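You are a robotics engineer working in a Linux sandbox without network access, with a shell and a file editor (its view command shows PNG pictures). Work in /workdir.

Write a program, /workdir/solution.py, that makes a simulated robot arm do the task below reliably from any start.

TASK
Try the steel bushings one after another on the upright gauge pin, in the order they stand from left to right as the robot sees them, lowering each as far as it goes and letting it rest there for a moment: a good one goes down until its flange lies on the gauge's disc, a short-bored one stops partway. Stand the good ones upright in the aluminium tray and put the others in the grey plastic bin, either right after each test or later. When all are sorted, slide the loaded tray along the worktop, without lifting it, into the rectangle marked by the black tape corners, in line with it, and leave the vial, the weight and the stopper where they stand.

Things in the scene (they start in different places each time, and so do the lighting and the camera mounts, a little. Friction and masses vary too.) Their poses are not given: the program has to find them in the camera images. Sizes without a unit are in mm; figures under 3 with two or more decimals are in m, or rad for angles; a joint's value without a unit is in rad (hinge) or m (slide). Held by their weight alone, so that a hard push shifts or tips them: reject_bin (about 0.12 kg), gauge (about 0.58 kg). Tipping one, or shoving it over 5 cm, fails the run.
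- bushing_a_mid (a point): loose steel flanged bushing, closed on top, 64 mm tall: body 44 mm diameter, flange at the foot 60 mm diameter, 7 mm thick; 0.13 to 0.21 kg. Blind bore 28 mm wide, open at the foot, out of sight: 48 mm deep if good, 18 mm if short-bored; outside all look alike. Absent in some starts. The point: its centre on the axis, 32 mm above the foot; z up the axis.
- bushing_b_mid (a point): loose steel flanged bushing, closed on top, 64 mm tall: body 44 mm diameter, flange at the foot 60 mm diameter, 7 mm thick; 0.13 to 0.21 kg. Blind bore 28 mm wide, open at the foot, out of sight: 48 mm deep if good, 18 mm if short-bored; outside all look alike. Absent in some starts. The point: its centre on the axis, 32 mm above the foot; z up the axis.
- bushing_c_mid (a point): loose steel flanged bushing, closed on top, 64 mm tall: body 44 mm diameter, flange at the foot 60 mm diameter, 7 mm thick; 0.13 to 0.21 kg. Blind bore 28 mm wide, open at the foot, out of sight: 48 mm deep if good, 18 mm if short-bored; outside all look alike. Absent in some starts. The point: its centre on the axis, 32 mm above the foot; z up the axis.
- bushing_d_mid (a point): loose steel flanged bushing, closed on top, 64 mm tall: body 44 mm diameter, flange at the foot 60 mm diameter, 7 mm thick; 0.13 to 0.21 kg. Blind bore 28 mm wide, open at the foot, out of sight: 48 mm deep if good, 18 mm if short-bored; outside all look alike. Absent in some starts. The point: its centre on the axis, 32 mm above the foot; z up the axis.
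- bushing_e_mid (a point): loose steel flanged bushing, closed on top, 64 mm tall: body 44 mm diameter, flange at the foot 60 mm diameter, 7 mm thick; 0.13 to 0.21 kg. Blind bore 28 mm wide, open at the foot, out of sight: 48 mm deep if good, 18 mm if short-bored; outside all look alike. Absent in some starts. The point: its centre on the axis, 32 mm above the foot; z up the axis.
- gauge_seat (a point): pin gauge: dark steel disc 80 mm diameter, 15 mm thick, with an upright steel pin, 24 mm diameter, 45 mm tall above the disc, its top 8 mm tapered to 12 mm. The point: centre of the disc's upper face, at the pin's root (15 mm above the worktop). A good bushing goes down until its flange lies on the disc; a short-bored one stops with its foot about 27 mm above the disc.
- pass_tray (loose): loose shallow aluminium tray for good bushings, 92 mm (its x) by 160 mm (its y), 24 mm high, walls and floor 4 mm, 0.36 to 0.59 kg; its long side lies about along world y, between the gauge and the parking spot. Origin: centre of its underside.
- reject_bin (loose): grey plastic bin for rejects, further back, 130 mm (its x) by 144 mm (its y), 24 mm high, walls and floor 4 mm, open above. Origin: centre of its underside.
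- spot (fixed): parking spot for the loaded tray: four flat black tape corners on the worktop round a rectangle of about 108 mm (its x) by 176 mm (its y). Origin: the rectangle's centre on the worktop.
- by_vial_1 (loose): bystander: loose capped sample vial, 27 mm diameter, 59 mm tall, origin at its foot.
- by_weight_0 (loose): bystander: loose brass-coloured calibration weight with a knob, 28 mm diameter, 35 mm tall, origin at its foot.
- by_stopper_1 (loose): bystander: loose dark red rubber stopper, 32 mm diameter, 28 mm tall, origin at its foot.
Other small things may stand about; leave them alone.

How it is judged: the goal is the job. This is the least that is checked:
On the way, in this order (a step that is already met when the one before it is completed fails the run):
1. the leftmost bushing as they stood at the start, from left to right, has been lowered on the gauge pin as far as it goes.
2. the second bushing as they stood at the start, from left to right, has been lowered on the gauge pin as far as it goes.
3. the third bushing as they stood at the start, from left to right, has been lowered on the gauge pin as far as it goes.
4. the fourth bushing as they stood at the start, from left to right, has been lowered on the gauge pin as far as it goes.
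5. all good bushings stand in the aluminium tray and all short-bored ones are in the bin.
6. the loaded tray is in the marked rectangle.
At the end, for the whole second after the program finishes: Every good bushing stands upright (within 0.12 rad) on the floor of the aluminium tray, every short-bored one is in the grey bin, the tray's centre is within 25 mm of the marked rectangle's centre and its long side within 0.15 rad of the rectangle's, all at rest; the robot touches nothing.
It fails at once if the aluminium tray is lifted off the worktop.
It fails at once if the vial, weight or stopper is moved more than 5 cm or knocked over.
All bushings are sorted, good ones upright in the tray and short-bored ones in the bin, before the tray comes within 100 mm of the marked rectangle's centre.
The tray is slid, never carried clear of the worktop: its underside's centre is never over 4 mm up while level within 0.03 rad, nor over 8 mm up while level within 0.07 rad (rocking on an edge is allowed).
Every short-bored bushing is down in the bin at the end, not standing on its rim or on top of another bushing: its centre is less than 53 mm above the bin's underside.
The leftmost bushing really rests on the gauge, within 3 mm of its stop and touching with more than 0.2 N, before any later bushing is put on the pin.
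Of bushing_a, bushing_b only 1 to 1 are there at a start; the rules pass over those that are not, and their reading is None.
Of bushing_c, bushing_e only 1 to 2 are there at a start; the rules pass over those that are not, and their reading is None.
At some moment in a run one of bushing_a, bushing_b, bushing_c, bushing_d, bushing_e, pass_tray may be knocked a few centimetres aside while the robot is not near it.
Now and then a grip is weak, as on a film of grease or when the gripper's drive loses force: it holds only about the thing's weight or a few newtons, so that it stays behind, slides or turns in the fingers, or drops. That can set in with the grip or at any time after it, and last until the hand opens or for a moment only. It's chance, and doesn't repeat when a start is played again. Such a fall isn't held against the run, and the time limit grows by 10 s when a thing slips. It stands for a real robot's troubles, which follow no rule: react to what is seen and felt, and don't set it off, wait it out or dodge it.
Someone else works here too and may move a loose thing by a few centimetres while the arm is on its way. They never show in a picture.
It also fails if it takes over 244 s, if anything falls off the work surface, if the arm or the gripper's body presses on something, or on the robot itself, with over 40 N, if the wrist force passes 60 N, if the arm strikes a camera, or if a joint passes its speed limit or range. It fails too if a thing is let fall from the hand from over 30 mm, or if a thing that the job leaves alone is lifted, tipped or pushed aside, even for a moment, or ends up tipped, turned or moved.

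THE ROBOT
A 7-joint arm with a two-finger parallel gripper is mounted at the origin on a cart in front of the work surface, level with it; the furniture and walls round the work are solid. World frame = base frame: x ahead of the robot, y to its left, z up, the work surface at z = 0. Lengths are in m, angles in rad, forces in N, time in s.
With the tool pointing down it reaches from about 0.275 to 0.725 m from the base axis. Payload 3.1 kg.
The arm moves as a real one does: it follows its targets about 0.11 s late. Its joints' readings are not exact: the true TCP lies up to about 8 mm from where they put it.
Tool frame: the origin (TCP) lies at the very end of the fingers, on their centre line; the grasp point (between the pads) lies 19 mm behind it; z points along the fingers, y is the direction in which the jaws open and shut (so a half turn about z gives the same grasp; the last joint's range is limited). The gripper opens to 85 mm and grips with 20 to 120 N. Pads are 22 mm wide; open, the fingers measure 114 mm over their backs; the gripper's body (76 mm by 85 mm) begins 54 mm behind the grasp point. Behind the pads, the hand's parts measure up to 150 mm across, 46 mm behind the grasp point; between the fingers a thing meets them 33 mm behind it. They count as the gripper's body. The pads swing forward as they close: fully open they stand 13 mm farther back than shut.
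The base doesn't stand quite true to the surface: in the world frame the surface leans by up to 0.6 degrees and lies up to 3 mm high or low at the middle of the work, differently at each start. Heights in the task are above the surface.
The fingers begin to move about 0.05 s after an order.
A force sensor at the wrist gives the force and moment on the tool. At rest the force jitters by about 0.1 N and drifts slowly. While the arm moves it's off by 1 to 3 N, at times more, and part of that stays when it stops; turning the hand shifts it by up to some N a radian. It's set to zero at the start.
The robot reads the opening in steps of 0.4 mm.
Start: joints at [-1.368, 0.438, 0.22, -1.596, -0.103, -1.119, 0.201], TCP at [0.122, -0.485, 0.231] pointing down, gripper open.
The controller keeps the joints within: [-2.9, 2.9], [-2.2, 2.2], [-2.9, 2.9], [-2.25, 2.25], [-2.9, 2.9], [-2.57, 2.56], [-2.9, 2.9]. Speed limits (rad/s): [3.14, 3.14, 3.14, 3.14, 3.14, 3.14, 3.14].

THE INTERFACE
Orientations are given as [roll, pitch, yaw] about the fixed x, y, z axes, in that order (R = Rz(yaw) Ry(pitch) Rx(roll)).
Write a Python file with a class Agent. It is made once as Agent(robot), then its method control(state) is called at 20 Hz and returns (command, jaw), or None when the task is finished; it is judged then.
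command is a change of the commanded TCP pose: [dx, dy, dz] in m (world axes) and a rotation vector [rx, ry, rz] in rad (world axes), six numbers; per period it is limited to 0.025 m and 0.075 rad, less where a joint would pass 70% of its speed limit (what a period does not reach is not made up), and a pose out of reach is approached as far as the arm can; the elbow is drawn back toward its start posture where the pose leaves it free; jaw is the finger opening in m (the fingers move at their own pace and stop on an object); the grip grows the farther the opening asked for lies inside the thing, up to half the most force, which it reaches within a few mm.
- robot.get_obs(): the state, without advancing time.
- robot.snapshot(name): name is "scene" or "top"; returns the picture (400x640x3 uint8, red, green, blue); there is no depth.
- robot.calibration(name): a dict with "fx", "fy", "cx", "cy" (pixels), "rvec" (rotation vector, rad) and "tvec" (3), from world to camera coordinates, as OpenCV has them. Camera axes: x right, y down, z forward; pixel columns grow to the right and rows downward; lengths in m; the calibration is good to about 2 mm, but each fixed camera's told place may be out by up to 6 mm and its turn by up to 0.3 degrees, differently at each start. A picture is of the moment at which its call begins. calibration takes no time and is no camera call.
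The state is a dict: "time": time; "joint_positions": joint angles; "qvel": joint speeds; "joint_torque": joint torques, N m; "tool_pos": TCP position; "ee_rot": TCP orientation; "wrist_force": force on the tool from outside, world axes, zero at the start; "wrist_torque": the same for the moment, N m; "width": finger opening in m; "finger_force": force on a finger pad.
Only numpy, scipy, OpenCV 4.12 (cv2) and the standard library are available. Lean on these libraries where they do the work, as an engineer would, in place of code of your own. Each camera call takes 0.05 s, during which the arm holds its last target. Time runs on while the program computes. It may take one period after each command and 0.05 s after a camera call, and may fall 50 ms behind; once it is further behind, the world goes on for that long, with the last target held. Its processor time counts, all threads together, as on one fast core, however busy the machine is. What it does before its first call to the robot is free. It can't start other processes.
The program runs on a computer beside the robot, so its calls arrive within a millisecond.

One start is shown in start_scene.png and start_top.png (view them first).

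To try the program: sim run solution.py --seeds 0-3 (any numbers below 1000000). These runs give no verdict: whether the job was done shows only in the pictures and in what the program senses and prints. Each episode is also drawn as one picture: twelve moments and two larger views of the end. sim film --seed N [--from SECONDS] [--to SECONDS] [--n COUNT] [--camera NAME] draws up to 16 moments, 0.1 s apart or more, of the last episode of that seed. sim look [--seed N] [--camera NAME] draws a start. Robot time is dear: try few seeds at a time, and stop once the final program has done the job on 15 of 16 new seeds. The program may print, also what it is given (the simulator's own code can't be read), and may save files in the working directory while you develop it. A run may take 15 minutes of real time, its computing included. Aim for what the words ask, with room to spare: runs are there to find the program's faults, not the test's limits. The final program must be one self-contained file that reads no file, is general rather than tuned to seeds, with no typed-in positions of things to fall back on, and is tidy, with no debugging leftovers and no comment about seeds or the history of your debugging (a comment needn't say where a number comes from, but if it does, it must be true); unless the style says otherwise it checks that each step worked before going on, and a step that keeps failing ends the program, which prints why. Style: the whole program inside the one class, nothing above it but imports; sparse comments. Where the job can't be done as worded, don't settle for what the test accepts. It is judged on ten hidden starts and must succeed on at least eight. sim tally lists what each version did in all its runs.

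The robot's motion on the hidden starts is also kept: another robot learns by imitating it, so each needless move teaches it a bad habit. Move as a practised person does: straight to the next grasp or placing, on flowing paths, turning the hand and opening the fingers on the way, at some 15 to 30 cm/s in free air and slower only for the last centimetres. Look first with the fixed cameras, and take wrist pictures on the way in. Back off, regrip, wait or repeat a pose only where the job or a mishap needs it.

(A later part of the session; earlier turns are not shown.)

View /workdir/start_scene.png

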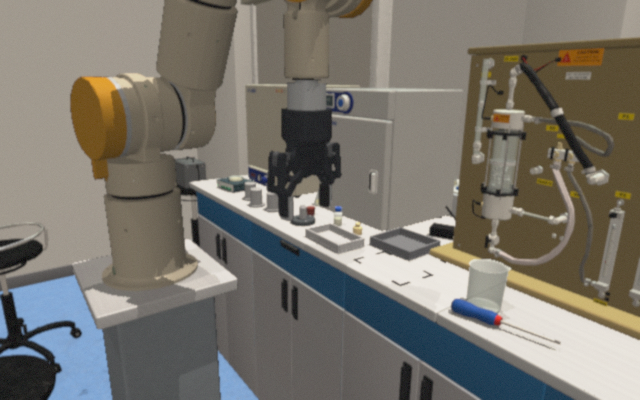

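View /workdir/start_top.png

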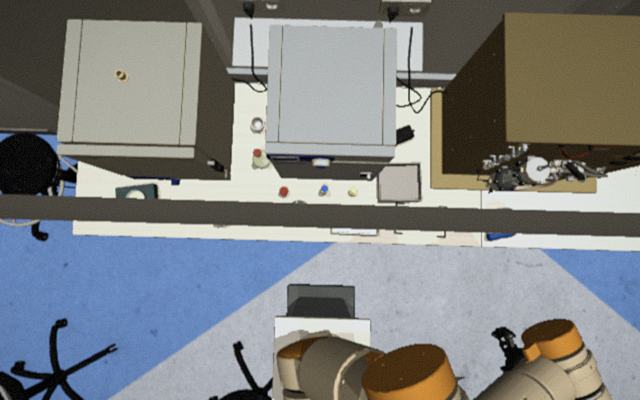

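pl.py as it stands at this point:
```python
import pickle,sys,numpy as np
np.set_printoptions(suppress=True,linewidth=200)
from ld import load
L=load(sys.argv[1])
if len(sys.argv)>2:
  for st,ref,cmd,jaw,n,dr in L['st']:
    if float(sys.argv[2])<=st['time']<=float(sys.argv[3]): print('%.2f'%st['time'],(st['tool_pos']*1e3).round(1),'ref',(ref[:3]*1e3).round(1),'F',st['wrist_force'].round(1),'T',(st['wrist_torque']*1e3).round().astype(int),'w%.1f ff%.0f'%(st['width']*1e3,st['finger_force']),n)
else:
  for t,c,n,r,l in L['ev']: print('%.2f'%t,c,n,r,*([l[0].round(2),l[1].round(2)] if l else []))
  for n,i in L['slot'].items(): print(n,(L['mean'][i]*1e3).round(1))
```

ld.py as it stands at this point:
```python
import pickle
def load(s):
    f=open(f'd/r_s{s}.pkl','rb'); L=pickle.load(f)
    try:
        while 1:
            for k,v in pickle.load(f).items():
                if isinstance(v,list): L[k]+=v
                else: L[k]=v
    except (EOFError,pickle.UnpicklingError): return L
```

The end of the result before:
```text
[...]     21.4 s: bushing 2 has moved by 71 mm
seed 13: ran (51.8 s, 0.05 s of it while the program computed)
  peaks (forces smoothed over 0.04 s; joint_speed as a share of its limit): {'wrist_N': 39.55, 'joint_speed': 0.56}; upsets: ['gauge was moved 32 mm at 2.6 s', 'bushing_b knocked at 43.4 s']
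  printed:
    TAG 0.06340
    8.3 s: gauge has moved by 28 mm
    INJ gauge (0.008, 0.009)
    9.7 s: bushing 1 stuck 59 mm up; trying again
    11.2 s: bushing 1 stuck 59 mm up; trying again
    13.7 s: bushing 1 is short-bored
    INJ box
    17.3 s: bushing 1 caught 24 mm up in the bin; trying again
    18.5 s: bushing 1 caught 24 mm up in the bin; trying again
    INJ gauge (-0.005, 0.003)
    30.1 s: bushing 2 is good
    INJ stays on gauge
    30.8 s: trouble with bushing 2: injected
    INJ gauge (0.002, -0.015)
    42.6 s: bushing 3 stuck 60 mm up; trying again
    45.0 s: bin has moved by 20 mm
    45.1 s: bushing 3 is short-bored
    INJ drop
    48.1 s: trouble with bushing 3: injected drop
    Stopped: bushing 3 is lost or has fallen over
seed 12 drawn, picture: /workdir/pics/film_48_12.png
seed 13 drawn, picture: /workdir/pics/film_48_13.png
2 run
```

```bash
cd /workdir; sim film --seed 12 --from 20 --to 24.4 --n 12; python3 pl.py 12 | tail -40; python3 pl.py 12 21 24.4; cat cl.py
```

```text
picture: /workdir/pics/part_2_12.png
8.30 scene held True [-0.29  0.79  0.  ] [0.62 0.46 0.89]
8.30 scene gauge True [0.3  0.07 0.  ] [2.58 0.81 0.89]
9.65 scene collar True [-0.07 -0.18  0.  ] [0.37 0.34 0.89]
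9.65 scene held True [ 0.18 -0.91  0.  ] [0.44 0.42 0.89]
12.00 scene collar True [ 0.11 -0.15  0.  ] [0.34 0.33 0.89]
12.00 scene held True [-0.03 -1.13  0.  ] [0.39 0.4  0.89]
12.20 scene bin True [-0.28 -0.11 -0.01] [3.1  1.22 0.06]
12.20 top bin True [0.41 1.62 0.02] [0.92 0.95 0.02]
12.70 scene collar True [ 0.04 -0.23  0.  ] [0.33 0.32 0.89]
12.70 scene held True [-0.21 -0.78  0.  ] [0.37 0.39 0.89]
14.60 scene collar True [-0.5  -0.54  0.  ] [0.79 0.67 0.89]
14.60 scene held True [-0.28  0.18  0.  ] [0.49 0.49 0.89]
14.65 scene bin True [ 0.61 -0.25 -0.  ] [3.09 1.22 0.06]
15.90 scene collar True [0.06 0.11 0.  ] [0.36 0.39 0.89]
15.90 scene held True [ 0.12 -0.83  0.  ] [0.42 0.42 0.89]
17.15 scene collar True [0.31 0.02 0.  ] [0.33 0.36 0.89]
17.15 scene held True [-0.34 -0.73  0.  ] [0.39 0.39 0.89]
18.40 scene collar True [0.17 0.2  0.  ] [0.32 0.35 0.89]
18.40 scene held True [-0.29 -0.81  0.  ] [0.38 0.38 0.89]
21.35 scene bushing 4 True [0.18 0.02 0.  ] [2.47 0.73 0.89]
21.35 top bushing 4 True [-0.56 -0.83  0.  ] [0.96 0.69 0.89]
21.40 scene bushing 3 True [-0.47  0.21  0.  ] [2.39 0.69 0.89]
21.40 top bushing 3 True [-0.35 -0.76  0.  ] [1.09 0.72 0.89]
21.40 scene bushing 2 True [0.06 0.16 0.  ] [2.2  0.61 0.89]
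21.40 top bushing 2 True [-0.61 -0.57  0.  ] [1.28 0.87 0.89]
23.85 scene bushing 2 True [0.05 0.18 0.  ] [2.19 0.61 0.89]
scene [-0.3 -1.6 -4.2  1.9  0.4  2.2]
top [-1.  -2.5  3.3 -3.3  0.7  3. ]
worktop [-0.2  1.6 -6.8]
arm [ 0.7  5.3 -3.3  5.9  6.8  0.1  1.4 -1.4 -0.9]
held [  0.4   5.7 -29.3]
before [568.6 369.2   0. ]
bin [ 598.6 -254.3  -57.8]
tray [480.1 -99.  -56.4]
gauge [515.8 101.9]
spot [ 475.4 -319.    74.1]
bushing 1 [ 573.2 -219.5]
bushing 2 [568.6 369.2]
bushing 3 [464.8 267.2]
bushing 4 [476.  186.2]
21.00 [ 576.  -223.3   38. ] ref [ 576.5 -223.5   38.3] F [-5.4  2.3 22.8] T [ 962 -552  333] w42.2 ff63 sort/snap_both/snap/snap
21.05 [ 576.2 -223.3   38. ] ref [ 576.5 -223.5   38.3] F [-6.2  1.2 21.5] T [ 705 -279  271] w42.2 ff63 sort/snap_both/snap/snap
21.15 [ 574.8 -222.3   36.3] ref [ 576.5 -223.5   39.7] F [-1.4  0.6 -0.3] T [-86 390  13] w53.5 ff0 sort/scan_row/search
21.25 [ 575.5 -222.7   36.7] ref [ 576.5 -223.5   42.5] F [-0.5 -0.2  0.1] T [-106  336    9] w53.9 ff0 sort/scan_row/search
21.30 [ 576. -223.   37.] ref [ 576.5 -223.5   47.5] F [-0.4 -0.1  0.1] T [-114  334    0] w53.9 ff0 sort/scan_row/search
21.35 [ 576.3 -223.    37.5] ref [ 576.5 -223.5   54.7] F [ 0.6 -0.4  0.9] T [-150  248  -20] w53.9 ff0 sort/scan_row
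21.40 [ 574.7 -221.8   38. ] ref [ 576.5 -223.5   63.5] F [-0.1  0.8 -0.8] T [-122  352    4] w53.9 ff0 sort/pick/approach
21.45 [ 573.3 -221.2   41.7] ref [ 576.5 -223.5   73.2] F [-0.3  0.9 -1.4] T [-118  407   28] w53.9 ff0 sort/pick/approach
21.50 [ 573.5 -221.6   49.4] ref [ 575.9 -223.3   82.8] F [ 0.3  0.4 -1.2] T [-132  344   -8] w53.9 ff0 sort/pick/approach
21.55 [ 574.3 -222.4   59.4] ref [ 574.1 -222.7   91.3] F [-0.6 -0.6 -1. ] T [-112  314    0] w53.9 ff0 sort/pick/approach
21.60 [ 575.  -223.2   70.2] ref [ 570.3 -221.4   98. ] F [-0.9 -2.1 -0.1] T [-137  279   -7] w53.9 ff0 sort/pick/approach
21.65 [ 575.4 -223.2   80.5] ref [ 563.8 -219.3  102.5] F [-0.4 -1.3  1.1] T [-127  279  -19] w53.9 ff0 sort/pick/approach
21.70 [ 575.8 -222.8   90.2] ref [ 554.9 -216.3  105. ] F [-0.8 -0.9  0.1] T [-98 330  -1] w53.9 ff0 sort/pick/approach
21.75 [ 575.5 -222.5   99. ] ref [ 544.2 -212.7  106. ] F [ 2.9 -1.9  1.5] T [-174    3  -62] w59.8 ff0 sort/pick/approach
21.80 [ 568.5 -220.5  104. ] ref [ 532.6 -208.9  106.2] F [ 0.8 -1.5  2.4] T [-113  214  -14] w66.9 ff0 sort/pick/approach
21.85 [ 558.9 -217.8  106.2] ref [ 521.  -204.8  106.2] F [ 1.2 -0.7  1.4] T [-119  262  -21] w73.9 ff0 sort/pick/approach
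21.90 [ 548.  -214.5  107.3] ref [ 510.5 -200.   106.2] F [ 0.3 -0.6  1.1] T [-109  284  -18] w80.6 ff0 sort/pick/approach
21.95 [ 535.9 -210.4  107.4] ref [ 502.1 -194.   106.2] F [1.4 0.8 2.7] T [-79 328 -10] w82.0 ff0 sort/pick/approach
22.00 [ 523.9 -206.   107.2] ref [ 496.5 -186.2  106.2] F [-0.9  0.7  1.3] T [-77 363   2] w82.0 ff0 sort/pick/approach
22.05 [ 513.2 -201.3  107.2] ref [ 493.9 -176.6  106.2] F [-0.2 -0.1  0.1] T [-97 392 -13] w82.0 ff0 sort/pick/approach
22.10 [ 504.5 -195.7  107.3] ref [ 493.7 -165.6  106.2] F [-1.5 -0.3 -0.4] T [-99 435 -21] w82.0 ff0 sort/pick/approach
22.15 [ 498.6 -188.5  107.4] ref [ 495.  -153.6  106.2] F [-1.8 -0.8  0.5] T [-95 437 -15] w82.0 ff0 sort/pick/approach
22.20 [ 495.7 -179.5  107.5] ref [ 496.8 -141.3  106.2] F [-2.  -0.8  0.3] T [-95 418 -16] w82.0 ff0 sort/pick/approach
22.25 [ 495.4 -168.6  107.6] ref [ 498.7 -128.9  106.2] F [-0.3 -1.   0.5] T [-79 386  -6] w82.0 ff0 sort/pick/approach
22.30 [ 496.8 -156.5  107.7] ref [ 500.6 -116.6  106.2] F [-0.8 -0.  -0.3] T [-50 359   1] w82.0 ff0 sort/pick/approach
22.35 [ 499.2 -143.8  108.7] ref [ 502.6 -104.2  106.2] F [-1.  -1.1  0.6] T [-11 403   5] w82.0 ff0 sort/pick/approach
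22.40 [ 502.6 -131.3  110.8] ref [504.5 -91.9 106.2] F [-0.3 -0.6  1.1] T [-23 289  -1] w82.0 ff0 sort/pick/approach
22.45 [ 505.  -118.3  111.4] ref [506.4 -79.5 106.2] F [ 0.9 -0.3  1.6] T [  5 259   2] w82.0 ff0 sort/pick/approach
22.50 [ 505.2 -105.2  110.5] ref [508.3 -67.2 106.2] F [-0.6  0.1 -0.2] T [  6 322   0] w82.0 ff0 sort/pick/approach
22.55 [505.1 -92.1 109.3] ref [510.2 -54.8 106.2] F [-0.7 -0.3 -0.7] T [ 20 394   9] w82.0 ff0 sort/pick/approach
22.60 [506.4 -79.5 108.8] ref [512.2 -42.5 106.2] F [ 0.6 -0.9  0.8] T [ 20 371   1] w82.0 ff0 sort/pick/approach
22.65 [508.5 -67.  108.8] ref [514.1 -30.1 106.2] F [-0.1  0.7 -0.5] T [ 24 334   1] w82.0 ff0 sort/pick/approach
22.70 [510.7 -54.4 108.7] ref [516.  -17.8 106.2] F [-0.3  1.  -0.8] T [ 34 323  -4] w82.0 ff0 sort/pick/approach
22.75 [512.7 -41.8 108.6] ref [517.9  -5.4 106.2] F [-0.3 -0.6 -1. ] T [ 37 358   8] w82.0 ff0 sort/pick/approach
22.80 [515.3 -29.4 108.8] ref [519.8   6.9 106.2] F [ 0.  -0.4  0.8] T [ 54 354   2] w82.0 ff0 sort/pick/approach
22.85 [518.4 -17.  109.1] ref [521.8  19.3 106.2] F [ 1.9 -0.6 -0. ] T [ 44 295   0] w82.0 ff0 sort/pick/approach
22.90 [520.4  -4.4 109. ] ref [523.7  31.6 106.2] F [0.9 0.  0.3] T [ 50 318   9] w82.0 ff0 sort/pick/approach
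22.95 [521.9   8.3 108.6] ref [525.6  44.  106.2] F [0.9 0.7 0.1] T [ 63 338   1] w82.0 ff0 sort/pick/approach
23.00 [523.6  20.8 108.4] ref [527.5  56.3 106.2] F [ 1.9 -0.7  1.2] T [ 74 341   4] w82.0 ff0 sort/pick/approach
23.05 [525.4  33.4 108.2] ref [529.4  68.7 106.2] F [ 0.1 -0.2  0.7] T [ 78 342  -7] w82.0 ff0 sort/pick/approach
23.10 [527.2  45.9 108. ] ref [531.4  81.  106.2] F [-0.5  0.5  1.1] T [ 82 336   4] w82.0 ff0 sort/pick/approach
23.15 [528.9  58.4 107.8] ref [533.3  93.4 106.2] F [-0.9  0.2  0.5] T [ 88 324  -8] w82.0 ff0 sort/pick/approach
23.20 [530.6  70.9 107.6] ref [535.2 105.8 106.2] F [-0.8 -0.4  1.2] T [100 320  11] w82.0 ff0 sort/pick/approach
23.25 [532.3  83.5 107.4] ref [537.1 118.1 106.2] F [0.3 1.6 0.7] T [108 322  -8] w82.0 ff0 sort/pick/approach
23.30 [533.9  96.1 107.1] ref [539.  130.5 106.2] F [0.4 0.1 1.4] T [106 315   4] w82.0 ff0 sort/pick/approach
23.35 [535.4 108.9 106.7] ref [541.  142.8 106.2] F [ 0.5 -0.3  1.5] T [128 316  -1] w82.0 ff0 sort/pick/approach
23.40 [537.  121.4 106.4] ref [542.9 155.2 106.2] F [-1.2  0.8 -0.1] T [137 320   4] w82.0 ff0 sort/pick/approach
23.45 [538.8 133.7 106.2] ref [544.8 167.5 106.2] F [-0.2  1.4  0.3] T [131 301   0] w82.0 ff0 sort/pick/approach
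23.50 [540.5 146.1 106.1] ref [546.7 179.9 106.2] F [-0.8 -0.5 -0.8] T [151 307  -7] w82.0 ff0 sort/pick/approach
23.55 [542.2 158.5 105.9] ref [548.6 192.2 106.2] F [ 1.   0.6 -0.4] T [142 308  13] w82.0 ff0 sort/pick/approach
23.60 [543.9 170.8 105.7] ref [550.6 204.6 106.2] F [ 0.9 -0.3 -0.2] T [152 303   6] w82.0 ff0 sort/pick/approach
23.65 [545.7 183.1 105.6] ref [552.5 216.9 106.2] F [ 0.1 -1.3 -2. ] T [152 300   3] w82.0 ff0 sort/pick/approach
23.70 [547.4 195.4 105.4] ref [554.4 229.3 106.2] F [ 0.3 -1.5  0.3] T [164 288   4] w82.0 ff0 sort/pick/approach
23.75 [549.1 207.7 105.3] ref [556.3 241.6 106.2] F [-0.6 -1.   0.5] T [176 289   4] w82.0 ff0 sort/pick/snap/snap
23.80 [551.  219.7 105.4] ref [560.2 266.3 106.2] F [-0.5 -0.1 -0.5] T [203 299  19] w82.0 ff0 sort/pick/hover/approach
23.90 [556.7 245.  106.8] ref [562.1 278.7 106.2] F [2.2 3.  1.3] T [418 127 110] w82.0 ff0 sort/pick/hover/approach
23.95 [557.5 254.4 106.9] ref [564.  291.  106.2] F [-1.7 -1.3 -0.1] T [127 367 -44] w82.0 ff0 sort/pick/hover/approach
24.00 [559.2 264.4 107.1] ref [565.9 303.4 106.2] F [-0.3 -2.   0.9] T [ 98 241 -35] w82.0 ff0 sort/pick/hover/approach
24.05 [560.9 277.6 106.6] ref [567.8 315.7 106.2] F [ 0.5  0.3 -0.2] T [197 280   1] w82.0 ff0 sort/pick/hover/approach
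24.10 [563.  291.7 106.5] ref [569.7 327.7 106.1] F [-2.3  1.1  0.6] T [251 443  30] w82.0 ff0 sort/pick/hover/wait
24.15 [561.8 302.6 105.4] ref [571.4 338.6 105.8] F [-18.9  -5.2   2.6] T [-496 2550 -197] w82.0 ff0 sort/pick/hover/wait
24.20 [560.4 314.4 103.7] ref [572.8 347.3 104.9] F [-22.7  -6.5   1.1] T [-642 3345 -268] w82.0 ff0 sort/pick/hover/snap_both/snap/snap
24.25 [559.3 327.9 102.3] ref [574.2 356.9 101.3] F [-29.5  -6.7  -0.1] T [-711 4248 -314] w82.0 ff0 sort/pick/hover/snap_both/snap/snap
from k3 import *
for s in sys.argv[1:]:
    S=load(s)['st']; r=[(clear(x[0]['joint_positions'],x[0]['width']),x[0]['time'],x[4]) for x in S[::2]]
    out={}
    for (d,n),t,w in r:
        k=(n,w.split('/')[1 if w.startswith('sort/') else 0])
        if d<.04 and d<out.get(k,(9,))[0]: out[k]=(d,t)
    print(s,'; '.join('%s %s %.0f@%.1f'%(*k,v[0]*1e3,v[1]) for k,v in out.items()))
```

View /workdir/pics/part_2_12.png

```bash
cd /workdir; cat k3.py kin.py k4.py; sim look --seed 12; sim help 2>&1 | head -30
```

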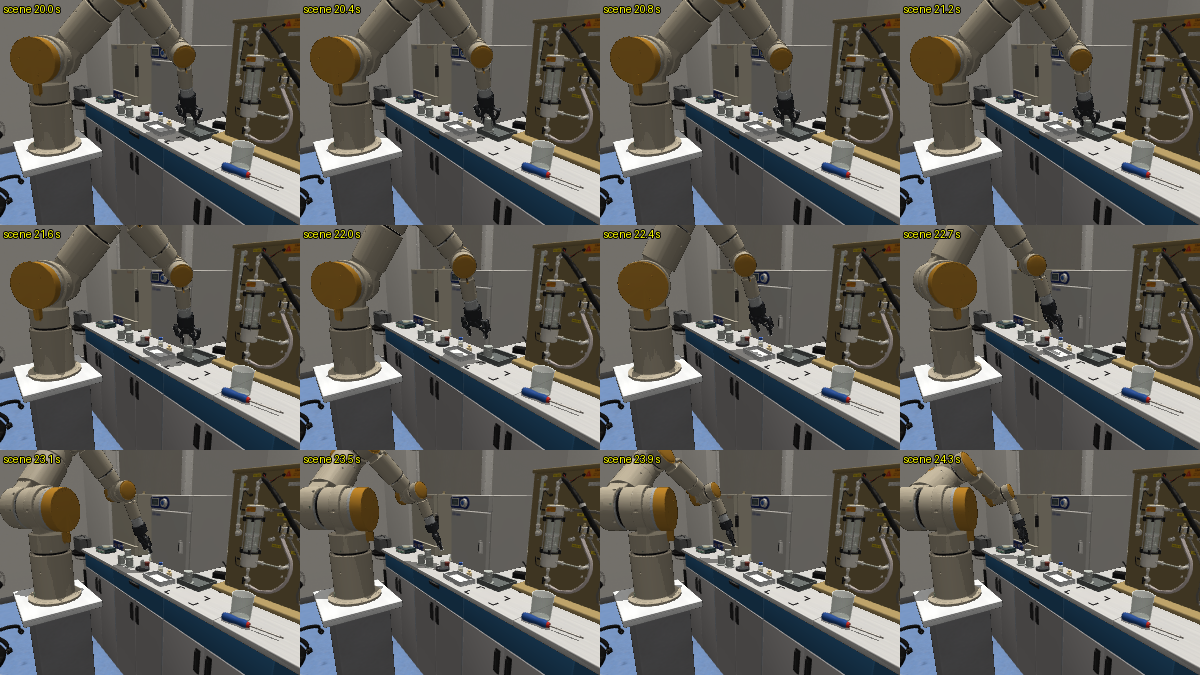

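```text
from ks import *
import sys,itertools
OB={'inc':([.612,-.153,0],[1,.17,.425]),'handle':([.595,-.135,.13],[1,-.105,.21]),'knob':([.592,-.015,.35],[1,.05,.42]),'board':([.622,-1,0],[1,-.375,.52]),'tube':([.60,-1,.25],[1,-.415,.5]),'cyl':([.553,-1,.1],[1,-.478,.4])}
def body(q,w=.055):
    o,_=fk(q); p,R=o[-1]; H=[]
    for s,a,b in [(0,.011,w/2+.014),(.035,.011,w/2+.016),(.053,.016,w/2+.032),(.09,.016,.067),(.115,.016,.067),(.075,.038,.03),(.13,.038,.03),(.175,.036,.02),(.25,.034,.02)]:
        H+=[p+R@[i*a,j*b,-s] for i in(-1,0,1) for j in np.linspace(-1,1,7)]
    p,R=o[4]; a=np.arange(16)*np.pi/8
    W=np.concatenate([p+np.outer(np.cos(a),R[:,0])*.056+np.outer(np.sin(a),R[:,2])*.056+R[:,1]*t for t in np.linspace(-.115,.068,9)])
    return np.array(H),W
def clear(q,w=.055):
    best=(9,'')
    for nm,P in zip('HW',body(q,w)):
        for n,(lo,hi) in OB.items():
            d=np.maximum(np.array(lo)-P,P-hi); d=np.where(d.max(1)>0,np.linalg.norm(np.maximum(d,0),axis=1),d.max(1)).min()
            best=min(best,(d,nm+n))
    return best
def turn(y,l): c,s,cl,sl=np.cos(y),np.sin(y),np.cos(l),np.sin(l); return np.array([[c,-s*cl,-s*sl],[s,c*cl,c*sl],[0,-sl,cl]])
G=np.array([0,.5,.5,.5,.5,.5,0])
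def go(q,a,b,v,dwell=0,rot=1.0):
    n=max(1,int(max(np.linalg.norm((b-a)[:3])/v,np.linalg.norm((b-a)[3:])/rot)/.05)); Q=[]
    for P in list(np.linspace(a,b,n+1)[1:])+[b]*int(dwell/.05):
        Rt=turn(*P[3:])@[[0,1,0],[1,0,0],[0,0,-1]]
        for it in range(3):
            o,J=fk(q); e=np.r_[P[:3]-o[-1][0],Ro.from_matrix(Rt@o[-1][1].T).as_rotvec()]; Ji=np.linalg.pinv(J)
            q=q+Ji@e+((np.eye(7)-Ji@J)@(G*(q0-q))*.05 if it==0 else 0)
        Q.append(q)
    return Q
def trip(al,pg,pb,slot,b,via=None):
    S=np.array([.122,-.485,.231,.25,0]); off=lambda p:np.r_[-turn(p,0)[:2,1]*.019*np.sin(al)]
    pts=[(np.array([.43,-.15,.2,.6,al/2]),.25,0),(np.r_[.49,.4,.105,pg,al],.25,2),(np.r_[.50,.085,.118,pg,al],.25,0),(np.r_[.50,.085,.072,pg,al],.03,.5),(np.r_[.50,.085,.118,pg,al],.2,0)]
    key=(al,pg)
    if key not in cache:
        q=q0;a=S
        for P,v,d in pts: q=go(q,a,P,v,d)[-1]; a=P
        cache[key]=q,a
    q,a=cache[key]; xy=b+slot+off(pb); Q=[q]
    W=[(np.r_[.51,b[1]+.06,.118,pg+(pb-pg)*via,al],.25,0)]
    for P,v,d in W+[(np.r_[xy,.118,pb,al],.25,0),(np.r_[xy,.034,pb,al],.07,.4),(np.r_[xy,.105,pb,al],.2,0)]+W+[(np.r_[.49,.3,.105,pg,al],.25,0)]:
        Q+=go(Q[-1],a,P,v,d); a=P
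    Q=np.array(Q); c=min(clear(q) for q in Q[::2])
    return '%4.0f %-8s v%.1f'%(c[0]*1e3,c[1],abs(np.diff(Q,axis=0)).max()/.05)
cache={}
if __name__=='__main__':
  S=load(2)['st']; print([clear(s[0]['joint_positions'],.043) for s in S[-4:]])
  for name,slot,phis in [('FR',(-.027,-.0335),(.8,1.3,1.9,2.4)),('FL',(-.027,.0335),(.8,1.3,1.9,2.4,2.9)),('FC',(.027,0),(.8,1.3,1.6,1.85,2.4))]:
    for al in (0,.2,.3):
      for pb in (phis if al else phis[:3:2]):
        print(name,al,pb,'|'.join(trip(al,.8,pb,slot,np.array(b),name=='FC') for b in [(.615,-.257),(.63,-.24),(.63,-.275)]),flush=True)
import pickle,cv2,numpy as np,glob
from scipy.spatial.transform import Rotation as Ro
from scipy.optimize import least_squares
def fk(q,d):
    R=np.eye(3);p=np.zeros(3);out=[]
    for i,(ax,sg,l) in enumerate([('z',1,d[0]),('y',1,0),('z',1,d[1]),('y',-1,0),('z',1,d[2]),('y',-1,0),('z',1,d[3])]):
        R=R@Ro.from_euler(ax,sg*q[i]).as_matrix(); p=p+R[:,2]*l+R[:,1]*{1:d[4],3:d[5],5:d[6]}.get(i,0); out.append((p,R))
    return out
if __name__=='__main__':
  st=pickle.load(open('d/p1_s45.pkl','rb'))['st']+pickle.load(open('d/p0_0.0564.pkl','rb'))['st']
  x0=np.array([.36,.4,.4,.37,0,0,0]); r=least_squares(lambda d:np.concatenate([fk(s['joint_positions'],d)[-1][0]-s['tool_pos'] for s in st]+[(d-x0)*1e-3]),x0); print(Ro.from_matrix(fk(st[0]['joint_positions'],x0)[-1][1]).as_euler('xyz'),st[0]['ee_rot']); print(r.x,np.abs(r.fun).max())
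  from v2 import proj
  D=pickle.load(open('d/p1_s45.pkl','rb')); T=[]
  for k in (3,0):
    c,s,im=D['ims'][k]; p,R=fk(s['joint_positions'],r.x)[4]
    u,v=proj(D['cal'][c],p).astype(int); im=cv2.copyMakeBorder(im,0,100,0,100,0)
    a=cv2.resize(im[v-90:v+90,u-90:u+90],None,fx=5,fy=5,interpolation=cv2.INTER_CUBIC)
    for t in np.arange(-.1,.101,.02):
      for rr in (-.06,-.04,0,.04,.06):
        q=(proj(D['cal'][c],p+R[:,1]*t+np.cross(R[:,1],[0,0,1])*rr)-[u-90,v-90]+.5)*5; cv2.circle(a,q.astype(int),3,(255,0,0) if rr else (0,0,255),-1)
    T.append(a)
  cv2.imwrite('d/o.png',np.hstack(T)[...,::-1])
from k3 import *
import k3
from multiprocessing import Pool
def f(a):
    name,slot,al,pb,via=a; return '%s %.2f %.2f %.1f '%(name,al,pb,via)+'|'.join(trip(al,.8,pb,slot,np.array(b),via) for b in [(.615,-.257),(.63,-.24),(.63,-.275),(.60,-.245)])
J=[(n,s,al,pb,via) for n,s,ph in [('FL',(-.027,.0335),(1.6,1.8,2.0)),('FC',(.027,0),(1.7,1.85))] for al in (.36,.39) for pb in ph for via in (.7,1)]
for r in Pool(4).map(f,J): print(r)
trip(.38,.8,1,(0,0),np.array([.6,-.26]),1)
for x in (.48,.51):
  for ph,al in ((0,0),(np.pi,0)):
    q,a=k3.cache[(.38,.8)]; out=[]
    for P,v,d in [(np.r_[x,-.17,.118,.8,.38],.25,0),(np.r_[x,-.17,.034,.8,.38],.07,.4),(np.r_[x,-.17,.105,.8,.38],.2,0),(np.r_[x,0,.105,ph,al],.25,0),(np.r_[x,0,.012,ph,al],.1,0),(np.r_[.495,-.275,.012,ph,al],.1,.5)]:
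        Q=go(q,a,P,v,d); q=Q[-1]; a=P; c=min(clear(k,.046) for k in Q); out.append('%d %s'%(c[0]*1e3,c[1]))
    print(x,ph,out)
picture: /workdir/pics/look_103.png
usage: sim [-h] {run,look,film,tally} ...
sim: error: argument op: invalid choice: 'help' (choose from 'run', 'look', 'film', 'tally')
```

```bash
cd /workdir; cat > oz.py <<'E'
import cv2,numpy as np,pickle,glob
from ld import load
def proj(c,P): return cv2.projectPoints(np.array(P,float).reshape(-1,3),np.array(c['rvec']),np.array(c['tvec']),np.array([[c['fx'],0,c['cx']],[0,c['fy'],c['cy']],[0,0,1]]),None)[0].reshape(-1,2)
L=load(12); T=[]
for cam in('scene','top'):
  sh=[s for t,s,_,_ in L['shots'] if s.camera==cam][0]; c=L['cal'][cam]
  o=(proj(c,[.58,.4,.12])[0]-[60,70]).astype(int).clip(0); sc=7
  im=cv2.resize(sh.image[o[1]:o[1]+130,o[0]:o[0]+120],None,fx=sc,fy=sc,interpolation=cv2.INTER_CUBIC)
  im=np.clip((im/255.)**.7*255,0,255).astype(np.uint8)
  for y in np.arange(.1,.71,.05):
    for x,col in((.61,(255,0,0)),(.55,(0,0,255))):
      for z in (0,.16) if x>.6 else (0,):
        cv2.circle(im,((proj(c,[x,y,z])[0]-o+.5)*sc).astype(int),4 if abs(y-.4)<.01 else 2,col,-1)
  T.append(cv2.resize(im,(840,910)))
cv2.imwrite('d/o.png',np.hstack(T)[...,::-1])
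E
python3 oz.py
```

View /workdir/d/o.png

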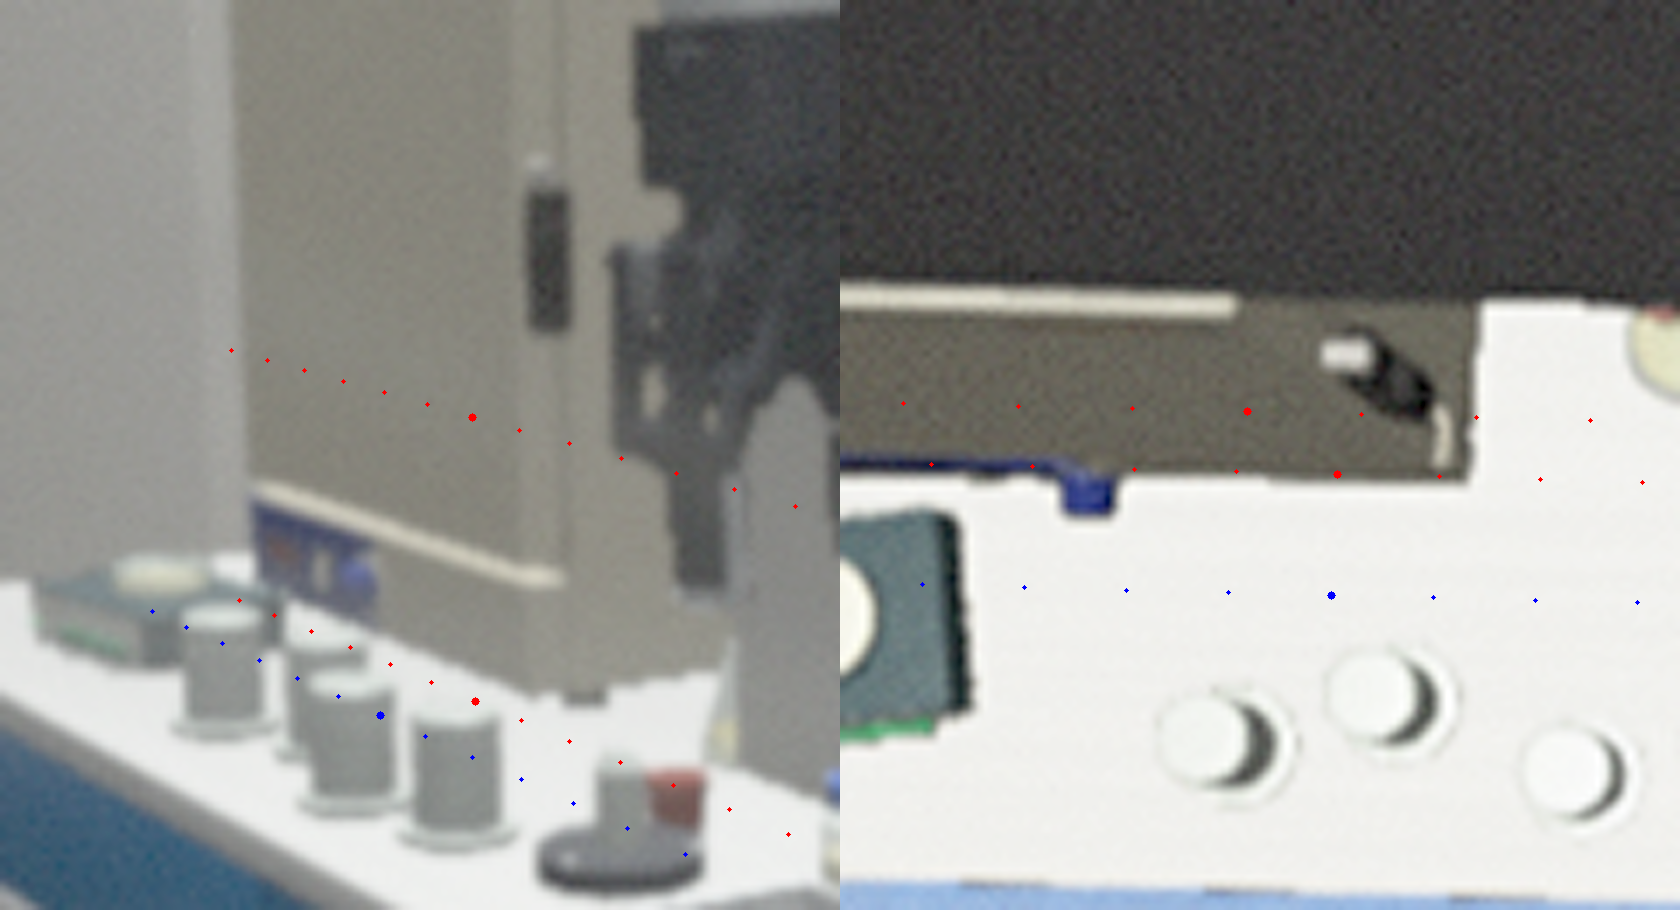

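```bash
cd /workdir; cat ov.py; python3 pl.py 13 | tail -32;  python3 pl.py 13 47.4 52
```

View /workdir/pics/film_48_13.png

```text
import sys
from tv import *
from ld import load
L=load(sys.argv[1]); a=Agent.__new__(Agent); a.calib=L['cal']; a.base={}; T=[]
for t,sh,mean,slot in L['shots']:
  if any(abs(t-float(x))<0.16 for x in sys.argv[2:]):
    a.mean,a.slot=mean,slot
    u,v=a.project(sh.camera,np.array([0.5,0.09,0])).astype(int)
    o=np.array([u-90,v-95] if sh.camera=='scene' else [u-135,v-80]); h=160;w=300;sc=3
    im=cv2.resize(sh.image[o[1]:o[1]+h,o[0]:o[0]+w],None,fx=sc,fy=sc,interpolation=cv2.INTER_CUBIC)
    b=cv2.resize(a.blind_area(sh,o-.25,(2*h,2*w)),(w*sc,h*sc)); cv2.drawContours(im,cv2.findContours(b,cv2.RETR_LIST,cv2.CHAIN_APPROX_NONE)[0],-1,(0,255,0))
    for n in [n for n in slot if n in('gauge','tray','bin','spot','held') or n.startswith('bush')]+['collar']:
        c=a.where(n,sh.tool); p=a.outline(sh.camera,a.kind(n),c,a.attitude(n,sh.tool),0.012)[0]
        for q in (a.project(sh.camera,c+p)-o+.5)*sc-.5: cv2.circle(im,tuple(np.rint(q*8).astype(int)),5,(255,0,0),-1,cv2.LINE_AA,3)
    cv2.putText(im,'%.2f'%t,(5,20),0,.7,(255,255,0),2); T.append(im)
T+=[T[0]*0]*(len(T)%2)
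cv2.imwrite('d/o1.png',np.vstack([np.hstack(T[i:i+2]) for i in range(0,len(T),2)])[...,::-1])
38.65 top bushing 3 False
40.70 scene collar True [-0.03 -0.11  0.  ] [0.3  0.3  0.89]
40.70 scene held True [-0.   0.4  0. ] [0.5  0.36 0.89]
41.30 scene collar True [ 0.01 -0.06  0.  ] [0.3  0.29 0.89]
41.30 scene held True [0.04 0.44 0.  ] [0.43 0.36 0.89]
41.30 scene gauge True [-0.15 -0.19  0.  ] [2.62 0.81 0.89]
42.60 scene collar True [-0.02 -0.08  0.  ] [0.29 0.29 0.89]
42.60 scene held True [-0.01  0.47  0.  ] [0.45 0.42 0.89]
44.85 scene collar True [-0.06  0.    0.  ] [0.3  0.29 0.89]
44.85 scene held True [-0.14  0.12  0.  ] [0.44 0.41 0.89]
45.00 scene bin True [ 0.98 -0.09 -0.02] [3.04 1.17 0.06]
45.00 top bin True [-0.14  0.85  0.01] [1.1  0.93 0.02]
45.05 scene bushing 1 True [ 0.16 -0.35  0.  ] [3.   1.01 0.89]
45.05 top bushing 1 False
45.55 scene collar True [-0.04 -0.04  0.  ] [0.3  0.29 0.89]
45.55 scene held True [-0.    1.07  0.  ] [0.42 0.46 0.89]
47.05 scene collar True [-0.1   0.32  0.  ] [0.32 0.32 0.89]
47.05 scene held True [0.01 0.97 0.  ] [0.46 0.42 0.89]
47.10 scene bin True [ 0.62 -0.05 -0.01] [3.03 1.16 0.06]
scene [ 0.6 -1.9 -2.9 -0.2 -0.7  3.6]
top [ 0.4 -1.1  2.4 -2.3 -1.1  1.6]
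worktop [-0.1  0.1  1.7]
arm [ 1.1  5.5 -1.3  5.3  3.4 -1.   2.3 -0.2 -1.2]
held [ -0.3   7.7 -29.8]
before [ 570.8 -200.7    0. ]
bin [ 595.5 -237.2  -82.5]
tray [ 468.8 -113.4  -72.2]
gauge [506.   46.8]
spot [ 483.9 -368.7  -32.6]
bushing 1 [ 570.8 -200.7]
bushing 2 [472.7 -79.8]
bushing 3 [ 559.5 -274.5]
47.40 [ 573.  -273.5   98.2] ref [ 575.1 -273.3   81. ] F [-0.7 -0.2 -1.1] T [274 363 -11] w42.6 ff41 sort/place/lower
47.45 [ 573.5 -273.7   92.7] ref [ 575.1 -273.3   75.1] F [ 0.4  0.8 -0.3] T [273 330 -18] w42.6 ff41 sort/place/lower
47.50 [ 574.  -273.5   86.3] ref [ 575.1 -273.3   70.3] F [-0.2  0.7 -0.5] T [292 302   2] w42.6 ff41 sort/place/lower
47.55 [ 573.9 -273.    79.3] ref [ 575.1 -273.3   66.6] F [-0.2  0.3 -1.6] T [320 340  -2] w42.6 ff41 sort/place/lower
47.60 [ 573.6 -272.5   72.8] ref [ 575.1 -273.3   63.6] F [ 1.3  0.6 -2.2] T [309 333   4] w42.6 ff41 sort/place/lower
47.65 [ 573.  -272.    67.3] ref [ 575.1 -273.3   60.9] F [ 0.6  0.3 -2.2] T [323 349  -3] w42.6 ff41 sort/place/lower
47.70 [ 572.5 -271.8   63.3] ref [ 575.1 -273.3   58.4] F [-0.2  0.1 -2.1] T [350 408   3] w42.6 ff41 sort/place/lower
47.75 [ 573.  -271.9   60.9] ref [ 575.1 -273.3   56. ] F [-0.1 -0.2 -2.1] T [319 381   2] w42.6 ff41 sort/place/lower
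47.80 [ 574.1 -272.3   59.7] ref [ 575.  -273.4   53.6] F [-0.3 -0.4 -1.5] T [304 341   0] w42.6 ff41 sort/place/lower
47.85 [ 575.2 -272.7   58.5] ref [ 574.8 -273.6   51.4] F [-0.  -0.3 -1.6] T [300 315  10] w42.6 ff41 sort/place/lower
47.90 [ 575.8 -273.    56.9] ref [ 574.3 -274.1   49.6] F [ 0.2  0.2 -1.7] T [283 319   8] w42.6 ff41 sort/place/lower
47.95 [ 575.9 -273.2   54.9] ref [ 573.4 -274.8   48.2] F [ 0.4  0.3 -1.9] T [293 316   1] w42.6 ff41 sort/place/lower
48.00 [ 575.4 -273.3   52.5] ref [ 572.3 -275.7   47.1] F [ 0.4  0.1 -1.6] T [320 338   7] w42.6 ff41 sort/place/lower
48.05 [ 574.8 -273.7   50.5] ref [ 571.2 -276.7   46.2] F [ 0.  -0.1 -2.2] T [328 385  -3] w42.6 ff41 sort/place/lower
48.10 [ 574.5 -274.5   49.1] ref [ 570.1 -277.5   45.4] F [ 0.1 -0.1 -1.6] T [315 355  -1] w42.6 ff41 sort/place/lower
48.15 [ 574.4 -275.4   48.5] ref [ 569.4 -278.2   44.6] F [ 0.1 -0.3 -2.2] T [291 384 -25] w42.6 ff41 sort/place/lower
48.20 [ 574.7 -275.7   48.3] ref [ 568.9 -278.5   43.7] F [ 0.5 -0.2 -1.8] T [292 291   5] w42.6 ff41 sort/recover/wait
48.25 [ 574.2 -275.9   47.7] ref [ 568.7 -278.7   42.9] F [ 1.  -0.  -1.6] T [297 291   9] w42.6 ff41 sort/recover/wait
48.30 [ 572.7 -276.2   46.6] ref [ 568.7 -278.8   42.2] F [0.2 0.4 0.1] T [224 251   2] w48.6 ff0 sort/recover/wait
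48.35 [ 571.1 -276.7   45.3] ref [ 568.7 -278.8   42. ] F [-0.1  0.   0. ] T [222 267  -8] w53.5 ff0 sort/recover/arrive
48.40 [ 569.7 -277.    43.8] ref [ 568.7 -278.8   42.8] F [-0.6 -0.1  0.1] T [229 272 -14] w53.9 ff0 sort/recover/arrive
48.45 [ 568.8 -277.3   42.5] ref [ 568.7 -278.8   45.6] F [-0.1 -0.4 -0.2] T [217 261   0] w53.9 ff0 sort/recover/arrive
48.50 [ 567.9 -277.5   41.7] ref [ 568.7 -278.8   50.5] F [-0.5 -0.2 -0.4] T [236 283   1] w53.9 ff0 sort/recover/arrive
48.55 [ 567.6 -277.9   41.8] ref [ 568.7 -278.8   57.7] F [ 0.   0.3 -0.2] T [273 244  14] w53.9 ff0 sort/recover/arrive
48.60 [ 566.5 -278.3   42.2] ref [ 568.7 -278.8   66.5] F [ 3.   0.8 -1.2] T [ 379 -161  110] w53.9 ff1 sort/recover/arrive
48.65 [ 562.8 -279.2   45. ] ref [ 568.7 -278.8   76.1] F [-0.4  0.2 -3.3] T [349 340   6] w53.9 ff0 sort/recover/arrive
48.70 [ 561.7 -280.5   52.4] ref [ 568.7 -278.8   85.3] F [ 1.  -0.4 -1.4] T [251 235   2] w53.9 ff0 sort/recover/arrive/wait
48.75 [ 562.1 -280.7   61.9] ref [ 568.7 -278.8   93. ] F [ 0.  -0.4  0.3] T [231 261   0] w53.9 ff0 sort/recover/arrive/wait
48.80 [ 562.6 -280.8   71.9] ref [ 568.7 -278.8   98.8] F [-1.1  0.6 -0.9] T [238 241   3] w53.9 ff0 sort/recover/arrive/wait
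48.85 [ 563.4 -281.1   81.9] ref [ 568.7 -278.8  102.5] F [-0.2  0.7 -0.1] T [211 244 -13] w53.9 ff0 sort/recover/arrive/wait
48.90 [ 564.4 -281.4   90.7] ref [ 568.7 -278.8  104.3] F [-0.4  1.2  1. ] T [206 214  -6] w53.9 ff0 sort/recover/arrive/wait
48.95 [ 565.2 -281.5   97.4] ref [ 568.7 -278.8  104.9] F [-0.1  1.   1.1] T [202 236  -6] w53.9 ff0 sort/recover/arrive/wait
49.00 [ 566.  -281.3  101.6] ref [ 568.7 -278.8  105. ] F [-0.1  0.5  0.8] T [192 228  -2] w53.9 ff0 sort/recover/arrive/wait
49.05 [ 567.  -280.6  103.4] ref [ 568.7 -278.8  105. ] F [-0.1 -0.2  0.4] T [196 221   1] w53.9 ff0 sort/recover/snap_both/snap/snap
49.10 [ 567.6 -279.8  103.4] ref [ 568.7 -278.8  105. ] F [0.1 0.2 0.5] T [238 220  14] w53.9 ff0 sort/recover/snap_both/snap/snap
49.20 [ 567.6 -279.8  103.4] ref [ 568.7 -278.8  105. ] F [-0.1 -0.3  0.3] T [205 253  -8] w53.9 ff0 sort/recover/find_standing/views_round/edges
49.30 [ 567.9 -279.7  103.5] ref [ 568.7 -278.8  105. ] F [-0.2 -0.  -0.4] T [231 259  -5] w53.9 ff0 sort/recover/find_standing/search
49.35 [ 568.  -279.9  103.8] ref [ 568.4 -278.8  105. ] F [ 0.2  0.1 -0.2] T [212 250   4] w53.9 ff0 sort/recover/arrive
49.40 [ 568.1 -279.9  103.9] ref [ 567.2 -278.8  105.1] F [ 0.1 -0.4 -0.1] T [218 252  -9] w53.9 ff0 sort/recover/arrive
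49.45 [ 568.1 -279.7  103.7] ref [ 564.4 -278.8  105.2] F [ 0.1 -0.  -0.4] T [233 242  -1] w53.9 ff0 sort/recover/arrive
49.50 [ 568.1 -279.5  103.8] ref [ 559.4 -278.8  105.4] F [-0.1 -0.3 -0.3] T [195 262 -12] w53.9 ff0 sort/recover/arrive
49.55 [ 568.3 -278.7  104.1] ref [ 552.2 -278.8  105.7] F [ 1.3 -0.1 -0.6] T [195 189  12] w53.9 ff0 sort/recover/arrive
49.60 [ 567.1 -277.2  104.6] ref [ 543.4 -278.8  106. ] F [ 0.8  0.1 -0.1] T [236 156  33] w53.9 ff0 sort/recover/arrive
49.65 [ 562.9 -276.3  105. ] ref [ 533.7 -278.8  106.4] F [ 1.8  0.2 -0.6] T [251 119  42] w53.9 ff0 sort/recover/arrive
49.70 [ 555.2 -276.4  105.3] ref [ 523.7 -278.8  106.8] F [ 0.6  0.9 -0.3] T [235 205   8] w53.9 ff0 sort/recover/arrive
49.75 [ 546.  -276.8  105.7] ref [ 513.7 -278.8  107.2] F [ 0.8 -0.5 -1.1] T [220 227   8] w53.9 ff0 sort/recover/arrive
49.80 [ 536.2 -276.9  106.3] ref [ 503.7 -278.8  107.6] F [-0.2  0.4  0.8] T [222 254  -2] w53.9 ff0 sort/recover/arrive
49.85 [ 526.3 -277.   106.9] ref [ 494.  -278.8  108. ] F [-0.1 -0.4  1.3] T [213 250  -1] w53.9 ff0 sort/recover/arrive
49.90 [ 516.4 -276.7  107.5] ref [ 485.2 -278.8  108.3] F [-0.1 -0.   0.4] T [216 254 -10] w53.9 ff0 sort/recover/arrive/wait
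49.95 [ 506.9 -276.1  108.1] ref [ 478.  -278.8  108.6] F [1.8 0.4 0. ] T [218 258  -8] w53.9 ff0 sort/recover/arrive/wait
50.00 [ 497.7 -275.5  108.6] ref [ 473.  -278.8  108.8] F [ 0.3 -0.  -1. ] T [227 278  -9] w53.9 ff0 sort/recover/arrive/wait
50.05 [ 489.3 -274.9  109. ] ref [ 470.1 -278.8  108.9] F [ 1.4 -0.5 -0.8] T [220 297  -7] w53.9 ff0 sort/recover/arrive/wait
50.10 [ 482.3 -274.3  109.4] ref [ 468.9 -278.8  109. ] F [ 0.1  1.1 -0.1] T [247 308 -17] w53.9 ff0 sort/recover/arrive/wait
50.15 [ 477.2 -274.4  109.7] ref [ 468.7 -278.8  109. ] F [-1.1  0.9 -0.8] T [235 336 -17] w53.9 ff0 sort/recover/arrive/wait
50.20 [ 474.1 -275.1  109.8] ref [ 468.7 -278.8  109. ] F [-0.6  0.7 -0.4] T [232 305  -9] w53.9 ff0 sort/recover/arrive/wait
50.25 [ 472.7 -276.3  109.7] ref [ 468.7 -278.8  109. ] F [-0.4 -0.  -0.3] T [215 280  -9] w53.9 ff0 sort/recover/snap_both/snap/snap
50.30 [ 472.1 -277.5  109.7] ref [ 468.7 -278.8  109. ] F [ 0.6  0.1 -0.5] T [223 259 -15] w53.9 ff0 sort/recover/snap_both/snap/snap
50.40 [ 471.1 -279.2  110. ] ref [ 468.7 -278.8  109. ] F [-0.6 -0.1 -0. ] T [225 250  -5] w53.9 ff0 sort/recover/find_standing/search
50.50 [ 470.6 -279.9  110.3] ref [ 468.7 -278.8  109. ] F [ 0.  -0.2  0.1] T [221 259  -3] w53.9 ff0
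```

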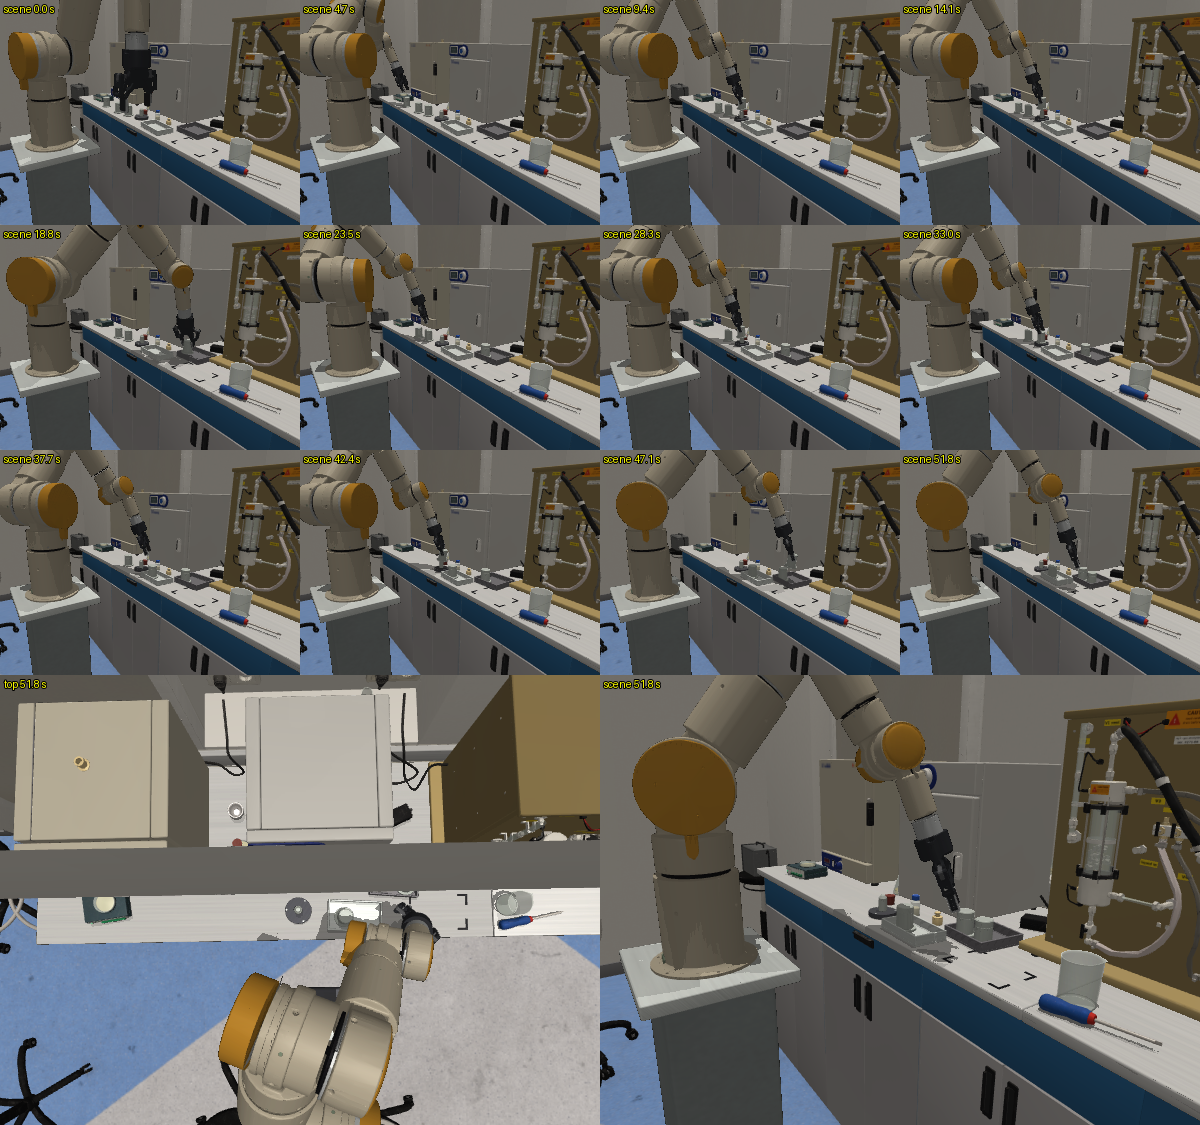

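```bash
cd /workdir; cat head.py vision.py motion.py > solution.py; head -20 tv.py; cat fs.py; cat > fs2.py <<'E'
from tv import *
from ld import load
L=load(13); a=Agent.__new__(Agent); a.calib=L['cal']; a.row=[]; a.placed={'tray':['bushing 2'],'bin':['bushing 1']}
a.base={'bushing 1':.004,'bushing 2':.004}
S=[x for x in L['shots'] if x[0]>49]
for k in (0,2):
  a.mean,a.slot=S[k][2].copy(),S[k][3]; shots=[S[k+1][1],S[k][1]]; c=a.on_top(np.array([.565,-.275]))
  v=run(a.views_round(shots,c,[.16,.16],a.bushings()))
  for h in (0,.004):
    r=run(a.search(v,'bushing',c-.12,c+.12,.003,height=h))
    r=r[a.inside('bin',r,.028)] if h else r[~a.inside('bin',r,-.02)]
    for _ in range(3):
      b=r[r[:,3].argmax()]; print(k,h,b.round(3)); r=r[np.linalg.norm(r[:,:2]-b[:2],axis=1)>.02]
E
python3 fs2.py
```

```text
import pickle,sys,time,cv2,numpy as np
from types import SimpleNamespace as NS
from v2 import S
cv2.setNumThreads(1)
exec(open('head.py').read()+open('vision.py').read())
def run(g):
    try:
        while 1: next(g)
    except StopIteration as e: return e.value
def draw(a,shot,names,sc=3):
    u,v=a.project(shot.camera,np.array([0.5,0.09,0])).astype(int)
    o=np.array([u-80,v-50] if shot.camera=='scene' else [u-135,v-55]); h=120 if shot.camera=='scene' else 85
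    w=300
    im=cv2.resize(shot.image[o[1]:o[1]+h,o[0]:o[0]+w],None,fx=sc,fy=sc,interpolation=cv2.INTER_CUBIC)
    for n in names:
        c=a.where(n,shot.tool); p=a.outline(shot.camera,a.kind(n),c,a.heading(n),0.008)[0]
        for q in (a.project(shot.camera,c+p)-o+.5)*sc-.5: cv2.circle(im,tuple(np.rint(q*8).astype(int)),5,(255,0,0),-1,cv2.LINE_AA,3)
    return im
def mk(s):
    D=pickle.load(open(f'd/p1_s{s}.pkl','rb'))
from ld import load
import numpy as np
from scipy.spatial.transform import Rotation as Ro
np.set_printoptions(suppress=True,precision=3,linewidth=200)
# free-air: regress the moment on the force while the hand accelerates; gravity moment against lean
for s in (0,1,2,3,5,6,7,9):
    S=load(s)['st']; A=[];b=[]
    for i in range(10,len(S)-8):
        if S[i][4].endswith('test/lower/wait') and S[i-1][4].endswith('test/lower') and S[i][0]['tool_pos'][2]>.06:
            base=np.mean([np.r_[x[0]['wrist_force'],x[0]['wrist_torque']] for x in S[i-6:i-2]],0)
            for x in S[i:i+8]:
                w=np.r_[x[0]['wrist_force'],x[0]['wrist_torque']]-base; R=Ro.from_euler('xyz',x[0]['ee_rot']).as_matrix()
                A.append(np.r_[np.cross(R[:,2],w[:3])]); b.append(w[3:]-np.cross(R[:,2]*-.019+[0,0,-.029],w[:3]))
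    A=np.array(A);b=np.array(b); L=(A*b).sum()/(A*A).sum(); print(s,len(A),L,(b-L*A).std(0))
Traceback (most recent call last):
  File "/workdir/fs2.py", line 11, in <module>
    r=r[a.inside('bin',r,.028)] if h else r[~a.inside('bin',r,-.02)]
                                             ^^^^^^^^
AttributeError: 'Agent' object has no attribute 'inside'
```

```bash
cd /workdir; sed -i '1a exec(open("solution.py").read())' fs2.py; python3 fs2.py
```

```text
0 0 [ 0.682 -0.329  0.    -1.223]
0 0 [ 0.652 -0.35   0.    -2.646]
0 0 [ 0.46  -0.29   0.    -5.102]
0 0.004 [ 0.562 -0.272  0.     0.882]
0 0.004 [ 0.595 -0.242  0.     0.873]
0 0.004 [ 0.565 -0.206  0.     0.   ]
2 0 [ 0.682 -0.329  0.    -0.764]
2 0 [ 0.652 -0.35   0.    -7.516]
2 0 [ 0.457 -0.23   0.    -8.134]
2 0.004 [ 0.559 -0.275  0.    11.41 ]
2 0.004 [ 0.592 -0.242  0.     4.374]
2 0.004 [ 0.565 -0.206  0.     2.307]
```

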